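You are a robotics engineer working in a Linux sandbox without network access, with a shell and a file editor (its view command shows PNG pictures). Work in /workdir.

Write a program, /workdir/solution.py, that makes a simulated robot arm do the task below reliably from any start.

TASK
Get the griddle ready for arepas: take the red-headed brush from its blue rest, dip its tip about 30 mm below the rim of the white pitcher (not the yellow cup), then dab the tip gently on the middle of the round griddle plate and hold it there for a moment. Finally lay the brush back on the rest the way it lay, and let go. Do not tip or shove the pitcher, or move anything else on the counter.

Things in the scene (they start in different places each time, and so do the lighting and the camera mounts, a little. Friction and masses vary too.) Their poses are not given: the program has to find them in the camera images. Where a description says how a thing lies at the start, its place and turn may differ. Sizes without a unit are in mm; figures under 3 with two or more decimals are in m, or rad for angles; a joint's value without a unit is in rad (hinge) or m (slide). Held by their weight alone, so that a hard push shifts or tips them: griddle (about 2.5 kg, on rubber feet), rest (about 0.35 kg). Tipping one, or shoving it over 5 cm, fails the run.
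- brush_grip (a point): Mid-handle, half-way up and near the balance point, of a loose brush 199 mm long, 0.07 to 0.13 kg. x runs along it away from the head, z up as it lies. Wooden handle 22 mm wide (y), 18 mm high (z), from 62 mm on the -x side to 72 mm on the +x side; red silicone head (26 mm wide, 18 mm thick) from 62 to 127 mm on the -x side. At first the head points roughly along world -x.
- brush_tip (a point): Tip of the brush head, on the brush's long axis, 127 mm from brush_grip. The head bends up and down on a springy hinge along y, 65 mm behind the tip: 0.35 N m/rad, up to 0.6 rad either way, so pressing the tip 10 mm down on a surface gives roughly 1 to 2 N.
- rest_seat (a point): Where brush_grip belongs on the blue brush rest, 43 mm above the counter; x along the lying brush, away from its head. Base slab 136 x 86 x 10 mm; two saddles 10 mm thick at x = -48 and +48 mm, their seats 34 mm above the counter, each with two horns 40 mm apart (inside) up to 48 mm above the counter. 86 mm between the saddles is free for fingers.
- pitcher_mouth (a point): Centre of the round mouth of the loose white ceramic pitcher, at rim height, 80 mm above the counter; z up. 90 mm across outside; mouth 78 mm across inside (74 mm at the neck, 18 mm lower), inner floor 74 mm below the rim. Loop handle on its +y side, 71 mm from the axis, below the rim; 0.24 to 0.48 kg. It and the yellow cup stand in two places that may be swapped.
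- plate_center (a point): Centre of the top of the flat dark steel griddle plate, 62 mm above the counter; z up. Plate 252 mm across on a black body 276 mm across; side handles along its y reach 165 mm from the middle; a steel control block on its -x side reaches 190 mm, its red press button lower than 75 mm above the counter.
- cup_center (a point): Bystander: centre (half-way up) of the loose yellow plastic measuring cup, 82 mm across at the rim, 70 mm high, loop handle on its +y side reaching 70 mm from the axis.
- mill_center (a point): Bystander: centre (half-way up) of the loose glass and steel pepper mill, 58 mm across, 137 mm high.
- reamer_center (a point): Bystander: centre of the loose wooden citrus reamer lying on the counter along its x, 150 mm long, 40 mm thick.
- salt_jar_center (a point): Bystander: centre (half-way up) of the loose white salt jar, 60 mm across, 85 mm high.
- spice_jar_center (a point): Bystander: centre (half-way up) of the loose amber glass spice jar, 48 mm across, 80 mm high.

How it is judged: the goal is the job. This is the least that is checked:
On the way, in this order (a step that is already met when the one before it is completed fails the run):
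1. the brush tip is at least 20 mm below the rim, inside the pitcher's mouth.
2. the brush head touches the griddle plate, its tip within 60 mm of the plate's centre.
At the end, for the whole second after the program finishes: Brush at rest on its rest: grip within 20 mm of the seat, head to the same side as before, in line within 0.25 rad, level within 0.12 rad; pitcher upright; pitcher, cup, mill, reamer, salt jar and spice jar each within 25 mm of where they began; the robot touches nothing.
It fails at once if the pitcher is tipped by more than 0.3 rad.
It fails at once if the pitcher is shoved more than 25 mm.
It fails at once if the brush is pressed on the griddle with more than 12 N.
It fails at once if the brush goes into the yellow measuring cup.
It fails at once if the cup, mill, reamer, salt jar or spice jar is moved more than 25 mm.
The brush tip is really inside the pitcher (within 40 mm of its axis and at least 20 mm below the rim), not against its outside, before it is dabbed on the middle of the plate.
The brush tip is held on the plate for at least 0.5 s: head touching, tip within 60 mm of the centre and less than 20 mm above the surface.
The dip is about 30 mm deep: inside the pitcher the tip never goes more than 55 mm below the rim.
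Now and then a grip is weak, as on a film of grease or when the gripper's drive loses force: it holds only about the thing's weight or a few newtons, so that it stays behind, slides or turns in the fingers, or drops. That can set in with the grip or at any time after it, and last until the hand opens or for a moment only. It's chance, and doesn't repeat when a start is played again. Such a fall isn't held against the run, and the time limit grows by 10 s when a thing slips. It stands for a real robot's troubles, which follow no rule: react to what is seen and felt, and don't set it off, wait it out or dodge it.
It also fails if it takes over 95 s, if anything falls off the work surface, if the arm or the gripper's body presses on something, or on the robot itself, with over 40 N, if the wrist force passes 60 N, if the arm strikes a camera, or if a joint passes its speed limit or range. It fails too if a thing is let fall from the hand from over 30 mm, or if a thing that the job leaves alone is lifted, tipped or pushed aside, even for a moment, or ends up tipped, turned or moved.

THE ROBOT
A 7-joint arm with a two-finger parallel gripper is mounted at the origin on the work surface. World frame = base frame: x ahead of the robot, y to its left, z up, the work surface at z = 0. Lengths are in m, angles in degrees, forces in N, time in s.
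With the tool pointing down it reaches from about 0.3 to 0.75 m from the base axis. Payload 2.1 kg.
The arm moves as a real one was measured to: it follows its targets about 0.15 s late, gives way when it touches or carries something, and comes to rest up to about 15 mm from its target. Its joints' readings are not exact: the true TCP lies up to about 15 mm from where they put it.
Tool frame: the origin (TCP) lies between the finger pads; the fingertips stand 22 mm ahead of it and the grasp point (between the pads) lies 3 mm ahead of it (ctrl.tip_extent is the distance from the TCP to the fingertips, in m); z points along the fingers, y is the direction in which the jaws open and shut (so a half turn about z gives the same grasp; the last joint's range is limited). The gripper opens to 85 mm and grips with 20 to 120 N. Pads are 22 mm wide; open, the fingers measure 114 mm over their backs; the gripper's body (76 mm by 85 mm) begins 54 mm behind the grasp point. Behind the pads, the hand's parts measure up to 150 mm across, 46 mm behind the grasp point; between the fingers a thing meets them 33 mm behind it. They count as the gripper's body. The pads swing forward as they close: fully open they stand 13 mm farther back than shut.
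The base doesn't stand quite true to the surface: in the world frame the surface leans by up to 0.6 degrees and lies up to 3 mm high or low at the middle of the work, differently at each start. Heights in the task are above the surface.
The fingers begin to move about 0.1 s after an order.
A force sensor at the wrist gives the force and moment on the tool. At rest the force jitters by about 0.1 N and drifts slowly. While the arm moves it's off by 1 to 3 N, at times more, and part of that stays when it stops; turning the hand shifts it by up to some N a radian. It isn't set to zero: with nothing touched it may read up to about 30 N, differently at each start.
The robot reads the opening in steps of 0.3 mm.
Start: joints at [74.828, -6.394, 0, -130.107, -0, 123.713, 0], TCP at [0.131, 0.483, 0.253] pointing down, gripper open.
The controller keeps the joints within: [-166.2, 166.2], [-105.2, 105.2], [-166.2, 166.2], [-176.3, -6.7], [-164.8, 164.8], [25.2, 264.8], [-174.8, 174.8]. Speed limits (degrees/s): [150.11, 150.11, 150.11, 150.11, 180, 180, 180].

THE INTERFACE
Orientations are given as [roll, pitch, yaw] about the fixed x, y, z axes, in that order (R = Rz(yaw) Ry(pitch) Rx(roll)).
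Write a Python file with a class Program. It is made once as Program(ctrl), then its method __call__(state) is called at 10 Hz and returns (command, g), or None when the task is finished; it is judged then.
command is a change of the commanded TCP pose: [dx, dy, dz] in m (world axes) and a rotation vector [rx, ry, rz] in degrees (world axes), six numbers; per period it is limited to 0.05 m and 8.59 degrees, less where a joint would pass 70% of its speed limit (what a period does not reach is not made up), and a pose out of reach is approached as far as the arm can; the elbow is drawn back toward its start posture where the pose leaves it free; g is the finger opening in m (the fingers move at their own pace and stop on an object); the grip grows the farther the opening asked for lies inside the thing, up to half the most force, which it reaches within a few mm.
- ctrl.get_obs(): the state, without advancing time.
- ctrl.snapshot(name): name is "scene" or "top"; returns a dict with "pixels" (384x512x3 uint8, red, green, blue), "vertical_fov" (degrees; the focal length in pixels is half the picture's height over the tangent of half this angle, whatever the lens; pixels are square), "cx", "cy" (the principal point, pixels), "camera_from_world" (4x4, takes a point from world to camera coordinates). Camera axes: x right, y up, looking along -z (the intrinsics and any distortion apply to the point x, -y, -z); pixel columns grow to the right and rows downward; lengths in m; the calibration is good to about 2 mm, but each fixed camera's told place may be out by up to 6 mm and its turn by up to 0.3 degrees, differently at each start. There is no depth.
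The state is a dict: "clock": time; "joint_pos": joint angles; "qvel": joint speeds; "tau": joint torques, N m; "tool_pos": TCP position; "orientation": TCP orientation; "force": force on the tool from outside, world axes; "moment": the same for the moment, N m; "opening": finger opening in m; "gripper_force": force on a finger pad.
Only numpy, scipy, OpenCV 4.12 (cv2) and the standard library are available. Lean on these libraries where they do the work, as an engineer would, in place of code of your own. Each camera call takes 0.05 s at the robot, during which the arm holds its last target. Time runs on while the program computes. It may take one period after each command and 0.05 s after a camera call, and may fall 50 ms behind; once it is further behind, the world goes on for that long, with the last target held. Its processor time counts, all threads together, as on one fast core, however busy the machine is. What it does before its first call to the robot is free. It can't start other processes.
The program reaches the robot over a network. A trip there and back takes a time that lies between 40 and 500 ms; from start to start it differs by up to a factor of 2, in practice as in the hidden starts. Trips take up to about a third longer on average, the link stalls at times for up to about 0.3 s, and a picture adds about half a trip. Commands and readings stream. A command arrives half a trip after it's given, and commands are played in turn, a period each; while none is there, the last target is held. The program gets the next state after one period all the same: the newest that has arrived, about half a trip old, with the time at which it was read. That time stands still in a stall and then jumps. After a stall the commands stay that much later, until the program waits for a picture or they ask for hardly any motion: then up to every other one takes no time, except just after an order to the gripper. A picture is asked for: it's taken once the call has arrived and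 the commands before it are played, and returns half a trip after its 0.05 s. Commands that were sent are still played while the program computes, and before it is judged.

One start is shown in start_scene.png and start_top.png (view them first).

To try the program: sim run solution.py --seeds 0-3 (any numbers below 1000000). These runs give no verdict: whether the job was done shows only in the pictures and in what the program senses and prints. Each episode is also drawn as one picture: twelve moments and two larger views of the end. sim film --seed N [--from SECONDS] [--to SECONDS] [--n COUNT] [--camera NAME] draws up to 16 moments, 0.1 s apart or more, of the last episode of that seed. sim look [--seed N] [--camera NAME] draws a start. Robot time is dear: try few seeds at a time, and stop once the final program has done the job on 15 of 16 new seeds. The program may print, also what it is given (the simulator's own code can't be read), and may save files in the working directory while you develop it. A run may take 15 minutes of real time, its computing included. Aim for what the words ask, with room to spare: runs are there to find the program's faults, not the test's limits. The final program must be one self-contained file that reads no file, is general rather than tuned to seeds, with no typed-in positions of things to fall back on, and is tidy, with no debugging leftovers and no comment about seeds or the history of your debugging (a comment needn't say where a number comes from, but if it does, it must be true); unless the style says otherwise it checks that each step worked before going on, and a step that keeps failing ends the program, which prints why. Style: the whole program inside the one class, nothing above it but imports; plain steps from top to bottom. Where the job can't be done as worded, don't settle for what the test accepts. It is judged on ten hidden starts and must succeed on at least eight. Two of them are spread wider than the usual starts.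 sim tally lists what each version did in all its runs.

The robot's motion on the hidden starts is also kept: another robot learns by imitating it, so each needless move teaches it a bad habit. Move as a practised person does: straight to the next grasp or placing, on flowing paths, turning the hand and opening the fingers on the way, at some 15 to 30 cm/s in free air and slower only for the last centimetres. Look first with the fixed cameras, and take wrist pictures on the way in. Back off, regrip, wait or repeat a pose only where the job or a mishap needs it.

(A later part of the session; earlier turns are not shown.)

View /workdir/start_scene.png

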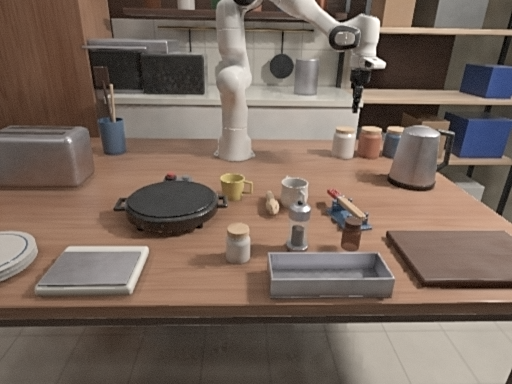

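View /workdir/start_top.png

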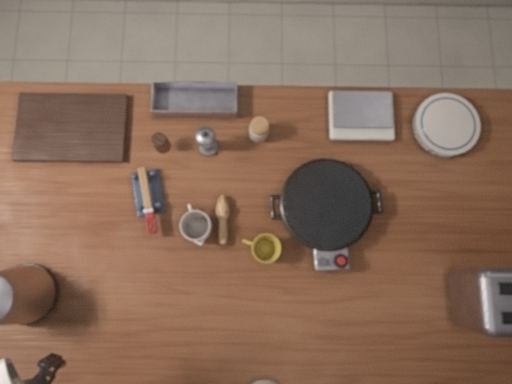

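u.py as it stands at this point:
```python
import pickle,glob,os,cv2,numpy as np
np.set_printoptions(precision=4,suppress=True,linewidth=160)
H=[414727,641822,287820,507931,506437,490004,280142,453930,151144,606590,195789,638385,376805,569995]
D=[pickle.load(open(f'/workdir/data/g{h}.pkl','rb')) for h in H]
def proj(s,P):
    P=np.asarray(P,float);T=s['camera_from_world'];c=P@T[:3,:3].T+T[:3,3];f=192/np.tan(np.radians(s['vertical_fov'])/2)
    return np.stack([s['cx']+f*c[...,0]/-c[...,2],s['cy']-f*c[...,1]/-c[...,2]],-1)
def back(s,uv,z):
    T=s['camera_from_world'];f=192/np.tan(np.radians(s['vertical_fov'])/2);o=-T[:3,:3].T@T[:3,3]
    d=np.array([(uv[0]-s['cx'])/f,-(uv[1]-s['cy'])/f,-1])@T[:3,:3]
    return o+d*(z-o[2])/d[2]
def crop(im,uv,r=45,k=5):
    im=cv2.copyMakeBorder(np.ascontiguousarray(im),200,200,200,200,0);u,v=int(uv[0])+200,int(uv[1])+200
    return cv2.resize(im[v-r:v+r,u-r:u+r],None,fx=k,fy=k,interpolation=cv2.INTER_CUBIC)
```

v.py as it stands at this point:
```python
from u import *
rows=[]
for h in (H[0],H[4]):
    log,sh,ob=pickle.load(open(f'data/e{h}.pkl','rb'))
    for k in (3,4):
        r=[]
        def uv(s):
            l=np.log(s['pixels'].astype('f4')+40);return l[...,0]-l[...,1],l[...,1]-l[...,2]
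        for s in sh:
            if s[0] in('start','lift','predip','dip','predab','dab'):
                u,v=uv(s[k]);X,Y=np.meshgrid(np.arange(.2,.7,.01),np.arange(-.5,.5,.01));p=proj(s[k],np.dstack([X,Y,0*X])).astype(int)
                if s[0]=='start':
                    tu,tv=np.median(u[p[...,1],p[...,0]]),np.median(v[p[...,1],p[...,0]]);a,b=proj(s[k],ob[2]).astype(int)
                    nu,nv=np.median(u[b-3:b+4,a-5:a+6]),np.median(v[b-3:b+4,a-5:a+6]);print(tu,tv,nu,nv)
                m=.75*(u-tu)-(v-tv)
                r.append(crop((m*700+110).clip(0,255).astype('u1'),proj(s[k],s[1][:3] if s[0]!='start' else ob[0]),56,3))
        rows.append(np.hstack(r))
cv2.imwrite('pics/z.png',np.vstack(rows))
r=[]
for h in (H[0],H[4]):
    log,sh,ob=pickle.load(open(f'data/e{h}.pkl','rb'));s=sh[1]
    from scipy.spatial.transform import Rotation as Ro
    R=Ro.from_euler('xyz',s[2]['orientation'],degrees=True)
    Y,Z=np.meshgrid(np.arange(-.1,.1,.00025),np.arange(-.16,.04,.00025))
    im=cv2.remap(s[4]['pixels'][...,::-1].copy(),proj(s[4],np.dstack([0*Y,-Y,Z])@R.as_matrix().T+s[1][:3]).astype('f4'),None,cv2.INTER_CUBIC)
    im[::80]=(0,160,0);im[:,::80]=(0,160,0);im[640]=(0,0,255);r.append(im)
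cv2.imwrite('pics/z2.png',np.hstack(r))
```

```bash
cd /workdir; cat > solution.py <<'E'
import cv2
import numpy as np
from scipy.optimize import differential_evolution
from scipy.spatial.transform import Rotation


class Program:
    """Dips the brush in the pitcher, dabs it on the griddle and lays it back on its rest.

    A pose is [x, y, z, heading, tilt, roll] in m and rad. The brush's x axis points away from its
    head, and a positive tilt lowers the head. The hand's frame is the tool frame turned half a turn
    about x, so that hand and brush have the same angles in a square grasp.
    """

    SEAT_HEIGHT, RIM_HEIGHT, PLATE_HEIGHT = 0.043, 0.080, 0.062
    TIP, HINGE, BUTT = -0.127, -0.062, 0.072  # along the brush, from its grip point
    CLEAR = 0.175  # carrying height: above the pepper mill, the tallest thing on the way
    OPEN = 0.065
    GRASP_RISE = 0.005  # TCP above the middle of the handle
    DIP_DEPTH = 0.031
    DIP_TILT, DAB_TILT = np.radians(64), np.radians(40)
    SIDEWAYS = np.radians(-55)  # a hand tilted straight outward would line up the wrist's axes
    SPEED, TURN_SPEED = 0.22, np.radians(42)  # means over a leg of a path
    UP = np.array([0, 0, 1.0, 0, 0, 0])
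    WORKSPACE, CELL = (0.15, 0.9, -0.7, 0.7), 0.002  # x and y range of a plan view, and its cell size
    ATTEMPTS = 5

    def __init__(self, ctrl):
        self.ctrl = ctrl
        self.state = ctrl.get_obs()
        self.home = self.hand()
        self.target = self.hand()  # the pose last commanded
        self.sag = np.zeros(6)  # pose read minus pose commanded
        self.offset = np.zeros(3)  # place seen minus place read
        self.seat_offset = None  # the same, at the rest
        self.grasp = np.zeros(6)  # pose of the brush in the hand
        self.fingers = self.OPEN
        self.holding = self.slipped = self.dipped = self.dabbed = False
        self.steps = self.run()

    def __call__(self, state):
        self.state = state
        try:
            return next(self.steps, None)
        except RuntimeError as reason:
            print(f"Stopped: {reason}.")
            return None

    # ---------------------------------------------------------------- the job

    def run(self):
        self.survey()
        brush = self.seat
        for _ in range(self.ATTEMPTS):
            try:
                yield from self.pick(brush)
                if not self.dipped:
                    yield from self.dip()
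                if not self.dabbed:
                    yield from self.dab()
            except RuntimeError as mishap:
                print(f"Mishap: {mishap}.")
            try:
                if self.holding:
                    yield from self.lay_back()
            except RuntimeError as mishap:
                print(f"Mishap: {mishap}.")
            brush = yield from self.withdraw_and_look()
            if self.dabbed and self.is_seated(brush):
                print("Done: dipped, dabbed, and the brush is back on its rest.")
                return
        raise RuntimeError(f"the job is unfinished after {self.ATTEMPTS} grasps")

    def survey(self):
        """Find everything from above, and note how far the scene camera disagrees about it."""
        top, scene = self.picture("top"), self.picture("scene")
        self.first = {"top": top, "scene": scene}
        self.plate = self.find_plate(top)
        self.pitcher = self.find_pitcher(top)
        self.seat = self.find_brush([top], (self.SEAT_HEIGHT, self.SEAT_HEIGHT), (0, 0))
        self.seat_shift = self.image_shift(lambda d: self.brush_match(scene, self.seat + np.c_[d, 0 * d]), self.seat)
        self.pitcher_shift = self.image_shift(lambda d: self.rim_match(scene, self.pitcher + d), self.pitcher)

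    def pick(self, brush):
        """Come down over the handle, see where the fingers really are, and grip it."""
        self.grasp = np.array([0, 0, -self.GRASP_RISE, 0, 0, 0])
        self.fingers = self.OPEN
        goal = self.hand_for(brush)
        back = np.r_[self.turn(goal).apply([0, 0, 1]), 0, 0, 0]
        yield from self.move([self.raised(goal + 0.1 * back, self.CLEAR), goal + 0.055 * back])
        yield from self.settle()
        self.offset = self.find_hand(self.picture("scene", self.seat_shift))
        if self.seat_offset is None:
            self.seat_offset = self.offset

        goal = self.raised(self.hand_for(brush), self.ctrl.tip_extent + 0.002 - self.offset[2])
        if (yield from self.move([goal], speed=0.06, touch=8)):
            yield from self.move([self.hand() + 0.002 * back])
        self.fingers = 0.0
        yield from self.wait(1.5, lambda: self.state["gripper_force"] > 30)
        if not 0.014 < self.state["opening"] < 0.028:
            raise RuntimeError("the fingers did not close on the handle")
        if self.state["gripper_force"] < 20:
            raise RuntimeError("the grip is weak")
        hand = self.hand()
        self.grasp[:3] = self.turn(hand).inv().apply(brush[:3] - hand[:3] - self.offset) * [1, 0, 1]
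        self.grasp[4] = brush[4] - hand[4]
        self.holding, self.slipped = True, False

    def dip(self):
        """Bring the tip over the mouth, check it with both cameras, and lower it in."""
        inside = self.pointing(self.pitcher - [0, 0, self.DIP_DEPTH], self.DIP_TILT)
        lean = self.DIP_DEPTH / np.tan(self.DIP_TILT) * np.array([np.cos(inside[3]), np.sin(inside[3])])
        inside[:2] -= lean / 2  # centres the slanted head in the mouth
        yield from self.carry(inside + (self.DIP_DEPTH + 0.035) * self.UP)
        yield from self.settle()
        self.check_grasp([self.picture("top"), self.picture("scene", self.pitcher_shift)])
        if self.slipped:
            raise RuntimeError("the brush has slipped in the fingers")

        goal = self.hand_for(inside)
        if (yield from self.move([goal], speed=0.06, touch=5)):
            raise RuntimeError("the brush met the pitcher")
        yield from self.wait(1.0, lambda: self.hand()[2] < goal[2] + 0.005)
        if self.hand()[2] > goal[2] + 0.007:
            raise RuntimeError("the tip did not get deep enough")
        self.dipped = True

    def dab(self):
        """Lower the tip until the head bends on the plate, and hold it there."""
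        on_plate = self.pointing(self.plate, self.DAB_TILT)
        yield from self.carry(on_plate + 0.03 * self.UP)
        edgewise = self.state["opening"] < 0.0195  # held by its flat sides, the head cannot give way
        for press in (0.004, 0.012, 0.020, 0.028):
            goal = self.hand_for(on_plate - press * self.UP)
            felt = yield from self.move([goal], speed=0.006 if edgewise else 0.035, touch=3.5)
            yield from self.wait(0.4)
            bend = self.check_grasp([self.picture("scene", self.pitcher_shift)], may_bend=True)
            if felt or bend > 0.1:
                yield from self.wait(0.3)
                self.dabbed = True
                return
            if self.slipped:
                raise RuntimeError("the brush has slipped in the fingers")
        raise RuntimeError("the tip did not meet the plate")

    def lay_back(self):
        """Lower the handle between the horns until the saddles carry it."""
        self.offset = self.seat_offset
        self.grasp[0] = np.clip(self.grasp[0], -0.025, 0.025)  # keeps the fingers between the saddles
        self.grasp[4] = np.clip(self.grasp[4], -0.6, 0.45)  # keeps the hand off the counter
        yield from self.carry(self.seat + 0.03 * self.UP)
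        yield from self.settle()
        free = self.state["force"][2]
        for press in (0.002, 0.007, 0.012, 0.017):
            felt = yield from self.move([self.hand_for(self.seat - press * self.UP)], speed=0.04, touch=6)
            yield from self.wait(0.7, lambda: self.state["force"][2] > free + 1.5)
            if felt or self.state["force"][2] > free + 0.7:
                self.holding = False
                return
        raise RuntimeError("the rest was not felt under the brush")

    def withdraw_and_look(self):
        """Let go, rise out of the top camera's way, and return the pose of the brush."""
        if self.holding:
            raise RuntimeError("the brush could not be put down")
        self.fingers = self.OPEN
        yield from self.wait(1.0, lambda: self.state["opening"] > 0.028)
        above = self.raised(self.target + self.sag, self.CLEAR)
        if np.linalg.norm(above[:2] - self.seat[:2]) < 0.06:
            aside = above.copy()
            aside[1] += np.clip(0.33 - (above[1] - self.first["top"]["eye"][1]), 0, 0.12)
            yield from self.move([above, aside])
            brush = self.find_brush_on_rest([self.picture("top"), self.picture("scene", self.seat_shift)])
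            if brush is not None:
                return brush
            above = aside
        yield from self.move([above, self.home])
        views = [self.picture("top"), self.picture("scene", self.seat_shift)]
        return self.find_brush(views, (0.009, 0.11), (-0.6, 1.1))

    def is_seated(self, brush):
        error = brush - self.seat
        return np.linalg.norm(error[:3]) < 0.015 and abs(error[3]) < 0.2 and abs(error[4]) < 0.09

    # ---------------------------------------------------------------- poses

    @staticmethod
    def turn(pose):
        return Rotation.from_euler("ZYX", pose[..., 3:6] * [1, -1, 1])

    @staticmethod
    def raised(pose, height):
        return np.r_[pose[:2], max(pose[2], height), pose[3:]]

    def hand(self):
        """The hand's pose as the robot reads it."""
        tool = Rotation.from_euler("xyz", self.state["orientation"], degrees=True)
        angles = (tool * Rotation.from_euler("x", np.pi)).as_euler("ZYX") * [1, -1, 1]
        return self.unwound(np.r_[self.state["tool_pos"], angles])

    @staticmethod
    def unwound(pose):
        """The same pose with its heading within half a turn of the last joint's middle."""
        bearing = np.arctan2(pose[1], pose[0])
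        return np.r_[pose[:3], bearing + (pose[3] - bearing + np.pi) % (2 * np.pi) - np.pi, pose[4:]]

    def hand_for(self, brush):
        """The hand's pose, as read, that puts the held brush at the given pose."""
        hand = brush - [0, 0, 0, 0, self.grasp[4], 0]
        hand[:3] -= self.turn(hand).apply(self.grasp[:3]) + self.offset
        return hand

    def pointing(self, tip, tilt):
        """The pose of the tilted brush with its tip at the given point."""
        brush = np.r_[tip, np.arctan2(tip[1], tip[0]) + self.SIDEWAYS, tilt, 0]
        brush[:3] -= self.turn(brush).apply([self.TIP, 0, 0])
        return brush

    # ---------------------------------------------------------------- motion

    def command(self, target):
        """One period's command, provided that a carried brush is still between the fingers."""
        if self.holding and self.state["opening"] < 0.01:
            self.holding = False
            raise RuntimeError("the brush has left the fingers")
        spin = (self.turn(target) * self.turn(self.target).inv()).as_rotvec(degrees=True)
        step = np.r_[target[:3] - self.target[:3], spin]
        self.target = target
        return step, self.fingers

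    def move(self, poses, speed=SPEED, touch=np.inf):
        """Flow through the poses, each leg starting before the last has ended.

        Returns True if a change of force of more than `touch` N cut the move short.
        """
        start = self.target
        legs = np.diff([start] + [pose - self.sag for pose in poses], axis=0)
        length, angle = np.linalg.norm(legs[:, :3], axis=1), np.linalg.norm(legs[:, 3:], axis=1)
        spans = np.max([length / speed, 2.4 * np.sqrt(length), angle / self.TURN_SPEED], axis=0).clip(0.2)
        begins = np.r_[0, np.cumsum(spans[:-1] - 0.55 * np.minimum(spans[:-1], spans[1:]))]
        forces = [self.state["force"]]
        for time in np.arange(0.1, begins[-1] + spans[-1] + 0.1, 0.1):
            done = (1 - np.cos(np.pi * np.clip((time - begins) / spans, 0, 1))) / 2
            yield self.command(start + done @ legs)
            forces.append(self.state["force"])
            if len(forces) > 4 and np.linalg.norm(np.mean(forces[-2:], 0) - np.median(forces[:5], 0)) > touch:
                return True
        return False

    def carry(self, brush):
        """Take the brush in an arc over the things on the counter, and down to the given pose."""
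        here, there = self.target + self.sag, self.hand_for(brush)
        lift, over = (self.raised(hand, self.CLEAR - self.TIP * max(0, np.sin(hand[4] + self.grasp[4])))
                      for hand in (here, there))
        yield from self.move([lift, over, there])

    def wait(self, seconds, until=lambda: False):
        for _ in range(round(seconds * 10)):
            if until():
                return
            yield self.command(self.target)

    def settle(self):
        """Let the lagging arm arrive, and note how far from its target it stops."""
        for _ in range(12):
            before = self.state
            yield self.command(self.target)
            travel = np.linalg.norm(self.state["tool_pos"] - before["tool_pos"])
            if travel < 0.015 * (self.state["clock"] - before["clock"]):
                break
        self.sag = self.hand() - self.target

    # ---------------------------------------------------------------- pictures

    def picture(self, name, shift=(0, 0)):
        """A view: a camera's geometry, moved by `shift` pixels, and colour maps of its picture."""
        shot = self.ctrl.snapshot(name)
        frame = np.asarray(shot["camera_from_world"])
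        rgb = shot["pixels"].astype(np.float32)
        r, g, b = cv2.split(np.log(rgb + 30))
        view = {
            "name": name,
            "axes": frame[:3, :3] * [[1], [-1], [-1]],
            "eye": -frame[:3, :3].T @ frame[:3, 3],
            "focal": rgb.shape[0] / 2 / np.tan(np.radians(shot["vertical_fov"]) / 2),
            "centre": np.array([shot["cx"], shot["cy"]]) + shift,
            "value": rgb.max(axis=2),
            "white": b,
            "warm": r - b,
        }
        red = 0.75 * (r - g) - (g - b)  # alike for counter and greys, high for red, low for yellow
        red -= np.median(self.sample(view, red, self.grid(0)[::8, ::8]))
        view["red"] = red
        view["colour"] = cv2.merge([g, 1.5 * (r - b), 3 * red])
        return view

    @staticmethod
    def project(view, points):
        local = (points - view["eye"]) @ view["axes"].T
        return view["centre"] + view["focal"] * local[..., :2] / local[..., 2:]

    def sample(self, view, image, points):
        """The image's values where a two-dimensional array of world points appears."""
        pixels = self.project(view, points).astype(np.float32)
        return cv2.remap(image, pixels, None, cv2.INTER_LINEAR, borderMode=cv2.BORDER_REPLICATE)

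    def grid(self, height):
        x0, x1, y0, y1 = self.WORKSPACE
        x, y = np.mgrid[x0:x1:self.CELL, y0:y1:self.CELL]
        return np.dstack([x, y, np.full_like(x, height)])

    @staticmethod
    def across(view, point):
        """Two unit vectors square to the line of sight to a point."""
        sight = (point - view["eye"]) / np.linalg.norm(point - view["eye"])
        level = np.cross(sight, [0, 0, 1]) / np.hypot(*sight[:2])
        return np.array([level, np.cross(sight, level)])

    @staticmethod
    def best(score, low, high, guess=None, size=60, rounds=40):
        """The parameters within the bounds that score highest, and their score."""
        low, high = np.array(low, float), np.array(high, float)
        trials = np.random.default_rng(0).uniform(low, high, (size, len(low)))
        if guess is not None:
            trials[::2] = guess + 0.2 * (trials[::2] - guess)
        fit = differential_evolution(lambda p: -score(p.T), list(zip(low, high)), init=trials, maxiter=rounds,
                                     strategy="currenttobest1bin", recombination=0.9, tol=0.001, seed=0,
                                     vectorized=True, updating="deferred", polish=False)
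        return fit.x, -fit.fun

    # ---------------------------------------------------------------- finding things

    def find_plate(self, top):
        """The centre of the largest dark disc."""
        grid = self.grid(self.PLATE_HEIGHT)
        value = self.sample(top, top["value"], grid)
        dark = np.pad(value[1:-1, 1:-1] < 0.75 * np.median(value), 1).astype(np.uint8)
        dark = cv2.morphologyEx(dark, cv2.MORPH_CLOSE, np.ones((5, 5)), borderValue=0)
        warm = self.sample(top, top["warm"], grid)
        dark[warm > np.median(warm) - 0.15] = 0  # shadows keep the counter's colour
        radius = cv2.distanceTransform(dark, cv2.DIST_L2, cv2.DIST_MASK_PRECISE) * self.CELL
        if not 0.11 < radius.max() < 0.16:
            raise RuntimeError("the griddle plate is not to be seen")
        return grid[radius > radius.max() - 0.003].mean(axis=0)

    def find_pitcher(self, top):
        """The centre of a colourless disc with a bright rim of the pitcher's size."""
        grid = self.grid(self.RIM_HEIGHT)
        warm, white = self.sample(top, top["warm"], grid), self.sample(top, top["white"], grid)
        counter = np.median(warm)
        neutral = np.median(warm[np.linalg.norm(grid - self.plate, axis=2) < 0.08])
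        grey = np.clip(1.4 * (counter - warm) / (counter - neutral), 0, 1)
        bright = np.clip(white - np.median(white), 0, 0.6)
        radius = np.hypot(*np.mgrid[-33:34, -33:34]) * self.CELL

        def ring(inner, outer):
            mask = (radius >= inner) & (radius < outer)
            return mask / mask.sum()

        disc = cv2.filter2D(grey, -1, ring(0, 0.043) - ring(0.054, 0.066))
        rim = cv2.filter2D(bright, -1, ring(0.038, 0.046) - (ring(0.028, 0.034) + ring(0.050, 0.056)) / 2)
        score = np.where(disc > 0.5, rim, 0)
        if score.max() < 0.13:
            raise RuntimeError("the white pitcher is not to be seen")
        return grid[score > 0.9 * score.max()].mean(axis=0)

    def rim_match(self, view, centres):
        """How much brighter the pitcher's rim would be than its surroundings, for each centre."""
        angle = np.linspace(0, 2 * np.pi, 48, endpoint=False)
        circle = np.c_[np.cos(angle), np.sin(angle), 0 * angle]
        inner, rim, outer = (self.sample(view, view["white"], centres[:, None] + radius * circle)
                             for radius in (0.033, 0.042, 0.051))
        return (np.tanh(4 * (rim - inner)) + np.tanh(4 * (rim - outer))).mean(axis=1)

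    def image_shift(self, match, place):
        """Pixels from where the scene camera should show a thing to where `match` finds it."""
        scene, place = self.first["scene"], place[:3]
        plane = self.across(scene, place)
        move, _ = self.best(lambda p: match(p @ plane), [-0.02] * 2, [0.02] * 2, size=100, rounds=15)
        return self.project(scene, place + move @ plane) - self.project(scene, place)

    def find_hand(self, scene):
        """How far the open gripper's black outline is from where the joints put it."""
        hand = self.hand()
        finger = [  # pad, outer link, inner link: half width along x, and (y, z) corners, in mm
            (11, [(32, -16), (41, -16), (41, 24), (32, 24)]),
            (13, [(33, 20), (42, 20), (64, 33), (69, 88), (0, 92), (0, 68)]),
            (19, [(35, 26), (46, 32), (20, 85), (6, 76)]),
        ]
        parts = [[(x, side * y, z) for x in (-half, half) for y, z in corners]
                 for half, corners in finger for side in (-1, 1)]
        parts.append([(38 * np.cos(a), 38 * np.sin(a), z) for a in np.arange(16) * np.pi / 8 for z in (85, 125)])
        outlines = [self.project(scene, hand[:3] + self.turn(hand).apply(np.array(part) / 1000)) for part in parts]

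        zoom, reach = 4, 9
        corner = np.floor(np.vstack(outlines).min(axis=0))
        width, height = ((np.vstack(outlines).max(axis=0) - corner + 1) * zoom).astype(int)
        model = np.zeros((height, width), np.float32)
        for outline in outlines:
            cv2.fillConvexPoly(model, cv2.convexHull(np.rint((outline - corner) * zoom).astype(np.int32)), 1)
        empty = self.first["scene"]["value"]
        darkened = np.clip((0.55 - scene["value"] / (empty + 1)) / 0.2, -1, 1) * np.clip(empty / 50 - 1.2, 0, 1)
        window = cv2.warpAffine(darkened, np.c_[np.eye(2), reach - corner] * zoom,
                                (width + 2 * reach * zoom, height + 2 * reach * zoom))
        _, score, _, at = cv2.minMaxLoc(cv2.matchTemplate(window, model / model.sum(), cv2.TM_CCORR))
        if score < 0.2:
            return self.offset
        plane = self.across(scene, hand[:3])
        pixels_per_mm = self.project(scene, hand[:3] + plane / 1000) - self.project(scene, hand[:3])
        return np.linalg.solve(pixels_per_mm.T, np.array(at) / zoom - reach) @ plane / 1000

    def bar_edges(self, view, image, origin, axes, ends, half_width, count):
        """The image just inside and just outside the outline of an 18 mm thick bar, for many poses."""
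        along = axes[:, :, 0]
        sight = origin - view["eye"]
        sight /= np.linalg.norm(sight, axis=1, keepdims=True)
        side = np.cross(along, sight)
        side /= np.linalg.norm(side, axis=1, keepdims=True)
        ahead = np.cross(sight, side)
        stations = np.linspace(ends[0] + 0.005, ends[1] - 0.005, count)
        stations = np.r_[stations, stations, np.repeat(ends, 3)]
        normals = np.repeat(np.stack([side, -side, -ahead, ahead], axis=1), [count, count, 3, 3], axis=1)
        extent = np.abs(normals @ axes[:, :, 1:]) @ [[half_width], [0.009]]
        spread = np.r_[np.zeros(2 * count), [-0.005, 0, 0.005] * 2]
        edge = origin[:, None] + stations[:, None] * along[:, None] + spread[:, None] * side[:, None]
        return [self.sample(view, image, edge + (extent + step) * normals) for step in (-0.004, 0.004)]

    def brush_match(self, view, poses, bend=0.0):
        """How well a red head and a wooden handle at each of the poses agree with the view."""
        axes = self.turn(poses).as_matrix()
        bent = poses - np.outer(bend, [0, 0, 0, 0, 1, 0])
        hinge = poses[:, :3] + self.HINGE * axes[:, :, 0]
        inside, outside = self.bar_edges(view, view["red"], hinge, self.turn(bent).as_matrix(),
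                                         (self.TIP - self.HINGE, 0), 0.013, 7)
        head = np.tanh(5 * (inside.clip(0) - 0.8 * outside.clip(0)))
        inside, outside = self.bar_edges(view, view["colour"], poses[:, :3], axes, (-0.05, self.BUTT), 0.011, 14)
        wooden = np.interp(inside[..., 2], [-0.7, -0.4, -0.06, 0.06], [0, 1, 1, 0])
        handle = wooden * np.tanh(2.5 * np.linalg.norm(inside - outside, axis=2))
        return head.mean(axis=1) + handle.mean(axis=1)

    def find_brush(self, views, heights, tilts):
        """The pose of the loose brush, given the range of its head's height and of its tilt."""
        top = views[0]
        grid = self.grid(0)
        count, labels = cv2.connectedComponents((self.sample(top, top["red"], grid) > 0.13).astype(np.uint8))
        fits = []
        for label in range(1, count):
            spot = grid[labels == label]
            if len(spot) * self.CELL ** 2 < 0.0003:
                continue
            sight = spot.mean(axis=0) - top["eye"]

            def poses(p):
                pose = np.c_[top["eye"] + np.outer((p[:, 2] - top["eye"][2]) / sight[2], sight), p[:, 3:], 0 * p[:, 0]]
                pose[:, :2] += p[:, :2]
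                pose[:, :3] -= self.turn(pose).apply([(self.TIP + self.HINGE) / 2, 0, 0])
                return pose

            length = cv2.PCACompute(spot[:, :2], None)[1][0]
            for heading in np.arctan2(length[1], length[0]) + np.array([0, np.pi]):
                fit, score = self.best(lambda p: np.mean([self.brush_match(v, poses(p)) for v in views], axis=0),
                                       [-0.015, -0.015, heights[0], heading - 0.6, tilts[0]],
                                       [0.015, 0.015, heights[1], heading + 0.6, tilts[1]], size=40 * len(views) ** 2)
                fits.append((score, poses(fit[None])[0]))
        score, brush = max(fits, key=lambda fit: fit[0], default=(0, None))
        if score < 0.6:
            raise RuntimeError("the brush is not to be seen")
        return self.unwound(brush)

    def find_brush_on_rest(self, views):
        """The pose of the brush if it lies near its seat, else None."""
        span = np.array([0.035, 0.02, 0.015, 0.3, 0.25, 0])
        change, _ = self.best(lambda p: sum(self.brush_match(v, self.seat + p) for v in views), -span, span, 0 * span)
        brush = self.seat + change
        before = self.brush_match(self.first["top"], self.seat[None])[0]
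        return brush if self.brush_match(views[0], brush[None])[0] > 0.7 * before else None

    def find_brush_in_hand(self, views, may_bend):
        """How the brush differs from what is expected: x, y, z in the hand's frame, tilt, and head's bend."""
        hand = self.hand()
        turn = self.turn(hand)

        def score(p):
            poses = hand + np.outer(self.grasp[4] + p[:, 3], [0, 0, 0, 0, 1, 0])
            poses[:, :3] += self.offset + turn.apply(self.grasp[:3] + p[:, :3])
            unlikely = np.log1p((p[:, [0, 2]] ** 2).sum(axis=1) / 0.01 ** 2) + (p[:, 1] / 0.01) ** 2
            return sum(self.brush_match(view, poses, p[:, 4]) for view in views) - 0.03 * unlikely

        span = np.array([0.06, 0.02, 0.03, 1.2])
        return self.best(score, np.r_[-span, -0.1 * may_bend], np.r_[span, 0.6 * may_bend], np.zeros(5), size=80)

    def check_grasp(self, views, may_bend=False):
        """Put a small surprise down to the joints' readings, a large one to a slip; return the head's bend."""
        change, score = self.find_brush_in_hand(views, may_bend)
        if score < 0.4:
            raise RuntimeError("the brush is not to be seen in the hand")
        if np.hypot(change[0], change[2]) > 0.016 or abs(change[3]) > 0.12:
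            self.slipped = True
            self.grasp[[0, 2, 4]] += change[[0, 2, 3]]
        else:
            self.offset = self.offset + self.turn(self.hand()).apply(change[:3])
            self.grasp[4] += change[3]
        return change[4]
E
cat > off.py <<'E'
from u import *
from solution import Program
import time
class C:
    def __init__(s,st,top,scene):s.st=st;s.d={'top':top,'scene':scene}
    def snapshot(s,n):return s.d[n]
    def get_obs(s):return s.st
def draw(p,view,shot,pose,bend=0,r=40,k=5,rim=None):
    c=p.project(view,pose[:3]+p.turn(pose).apply([-.03,0,0])).astype(int);im=crop(shot['pixels'][...,::-1],c,r,k)
    px=lambda P:((p.project(view,P)-c+r+.5)*k).astype(np.int32)
    box=lambda a,b,w:np.array([(x,y,z) for x in(a,b) for y in(-w,w) for z in(-.009,.009)])
    h=pose[:3]+p.turn(pose).apply([-.062,0,0])
    for P in (pose[:3]+p.turn(pose).apply(box(-.062,.072,.011)),h+p.turn(pose-[0,0,0,0,bend,0]).apply(box(-.065,0,.013))):
        cv2.polylines(im,[cv2.convexHull(px(P))],True,(0,255,0))
    return im
def rimim(p,view,shot,r=20,k=10):
    c=p.project(view,p.pitcher).astype(int);im=crop(shot['pixels'][...,::-1],c,r,k);a=np.arange(0,6.3,.1)
    cv2.polylines(im,[((p.project(view,p.pitcher+.042*np.c_[np.cos(a),np.sin(a),0*a])-c+r+.5)*k).astype(np.int32)],True,(0,0,255));return im
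def sheet(ims,n,f='pics/z.png',s=330):
    ims=[cv2.resize(i,(s,s),interpolation=cv2.INTER_AREA) for i in ims];ims+=[ims[0]*0]*(-len(ims)%n)
    cv2.imwrite(f,np.vstack([np.hstack(ims[i:i+n]) for i in range(0,len(ims),n)]))
if __name__=='__main__':
    ims=[]
    for i,d in enumerate(D):
        p=Program(C(d['st'],d['top'][0],d['scene'][0]));t=time.process_time();p.survey()
        print(i,round(time.process_time()-t,2),p.plate[:2],p.pitcher[:2],p.seat[[0,1,3]],p.brush_match(p.first['top'],p.seat[None]),p.seat_shift.round(1),p.pitcher_shift.round(1))
        ims+=[draw(p,p.first['top'],d['top'][0],p.seat),draw(p,p.picture('scene',p.seat_shift),d['scene'][0],p.seat,r=28,k=7),rimim(p,p.picture('scene',p.pitcher_shift),d['scene'][0])]
    sheet(ims[:36],6)
    ims=[]
    for h in (H[0],H[4]):
        log,sh,ob=pickle.load(open(f'data/e{h}.pkl','rb'));S={s[0]:s for s in sh}
        p=Program(C(*S['start'][2:]));p.survey()
        def at(n):p.ctrl=C(*S[n][2:]);p.state=S[n][2]
        at('pre');p.offset=p.find_hand(p.picture('scene',p.seat_shift));print('off',p.offset)
        at('closed');hand=p.hand();p.grasp[:3]=p.turn(hand).inv().apply(p.seat[:3]-hand[:3]-p.offset)*[1,0,1];p.grasp[4]=-hand[4];print(p.grasp)
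        for n in('predip','predab','dab'):
            at(n);vs=[p.picture('top')]*(n=='predip')+[p.picture('scene',p.pitcher_shift)];t=time.process_time();c,s=p.find_brush_in_hand(vs,n!='predip');print(n,c,s,time.process_time()-t)
            b=p.hand();b[:3]+=p.offset+p.turn(b).apply(p.grasp[:3]+c[:3]);b[4]+=p.grasp[4]+c[3]
            ims+=[draw(p,v,p.ctrl.d[v['name']],b,c[4],k=6) for v in vs]
    sheet(ims,4,'pics/z2.png',480)
E
python3 off.py
```

View /workdir/pics/z.png

View /workdir/pics/z2.png

```text
0 0.24 [ 0.5712 -0.3709] [0.5297 0.0323] [0.5022 0.4385 0.3617] [1.035] [-1.2 -6.1] [-0.4 -3.7]
1 0.25 [ 0.5226 -0.1561] [0.5326 0.102 ] [ 0.5198  0.3938 -0.3263] [1.6453] [-2.4  1.1] [-2.8  2.5]
2 0.24 [ 0.5634 -0.2784] [0.5277 0.0557] [0.6294 0.2767 0.4621] [1.204] [ 0.  -1.9] [0.4 0.5]
3 0.25 [ 0.5412 -0.3237] [0.417 0.047] [ 0.6588  0.2423 -0.2476] [1.5918] [1.1 0.6] [1.4 2.1]
4 0.25 [ 0.5667 -0.1845] [0.4256 0.0432] [0.5515 0.2789 0.4928] [1.5148] [-0.3 -4.5] [-0.5 -2. ]
5 0.26 [ 0.5392 -0.3004] [0.567 0.006] [ 0.5557  0.425  -0.1064] [1.5723] [-0.9 -2.7] [-1.2  0.5]
6 0.28 [ 0.4118 -0.2223] [ 0.7006 -0.01  ] [ 0.5301  0.4215 -0.3994] [0.9747] [-0.5 -3.6] [-0.3  0.9]
7 0.29 [ 0.5029 -0.2134] [0.47  0.072] [0.588  0.3793 0.4822] [1.5643] [ 0.8 -4.2] [ 1.7 -1. ]
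8 0.27 [ 0.4696 -0.2378] [0.5923 0.0497] [ 0.5071  0.3447 -0.2124] [1.2751] [0.7 0.3] [1.5 2.4]
9 0.28 [ 0.5073 -0.3479] [0.6303 0.1583] [ 0.5204  0.388  -0.1596] [1.0061] [-1.3 -2.9] [ 0.  -0.4]
10 0.29 [ 0.532 -0.256] [0.5283 0.1723] [ 0.5706  0.3297 -0.3763] [1.4085] [ 1.3 -0.9] [1.8 0. ]
11 0.26 [ 0.4454 -0.3078] [ 0.496 -0.025] [0.5229 0.3428 0.24  ] [1.0436] [-3.  -0.9] [-1.6  1.7]
12 0.28 [ 0.5193 -0.1247] [0.393 0.202] [ 0.569   0.3656 -0.0098] [1.2885] [-1.1  0.8] [1.9 3.7]
13 0.3 [ 0.5044 -0.2221] [0.525 0.108] [ 0.466   0.377  -0.0079] [1.3015] [-1.5 -2.3] [-0.3 -0.1]
off [ 0.0048  0.0071 -0.0049]
[-0.002  -0.      0.0015  0.      0.0124  0.    ]
predip [ 0.0031 -0.002   0.0029 -0.0247  0.    ] 1.7012006140251463 0.07399031200000028
predab [ 0.0006 -0.0009  0.0033  0.0048  0.0023] 1.1987686648500184 0.04918434100000013
dab [-0.0005 -0.0004  0.002  -0.      0.3932] 1.2058841142938763 0.05363685900000004
off [ 0.0026  0.0028 -0.0048]
[ 0.002  -0.      0.0018  0.      0.0128  0.    ]
predip [ 0.0021 -0.007   0.0086 -0.0307  0.    ] 1.849132424337159 0.06699130400000008
predab [ 0.0004  0.0009  0.0038 -0.     -0.0987] 1.1470355625382422 0.06135026599999982
dab [-0.0003  0.0001  0.0041 -0.0228  0.2956] 1.1704663110298472 0.05204807999999961
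```

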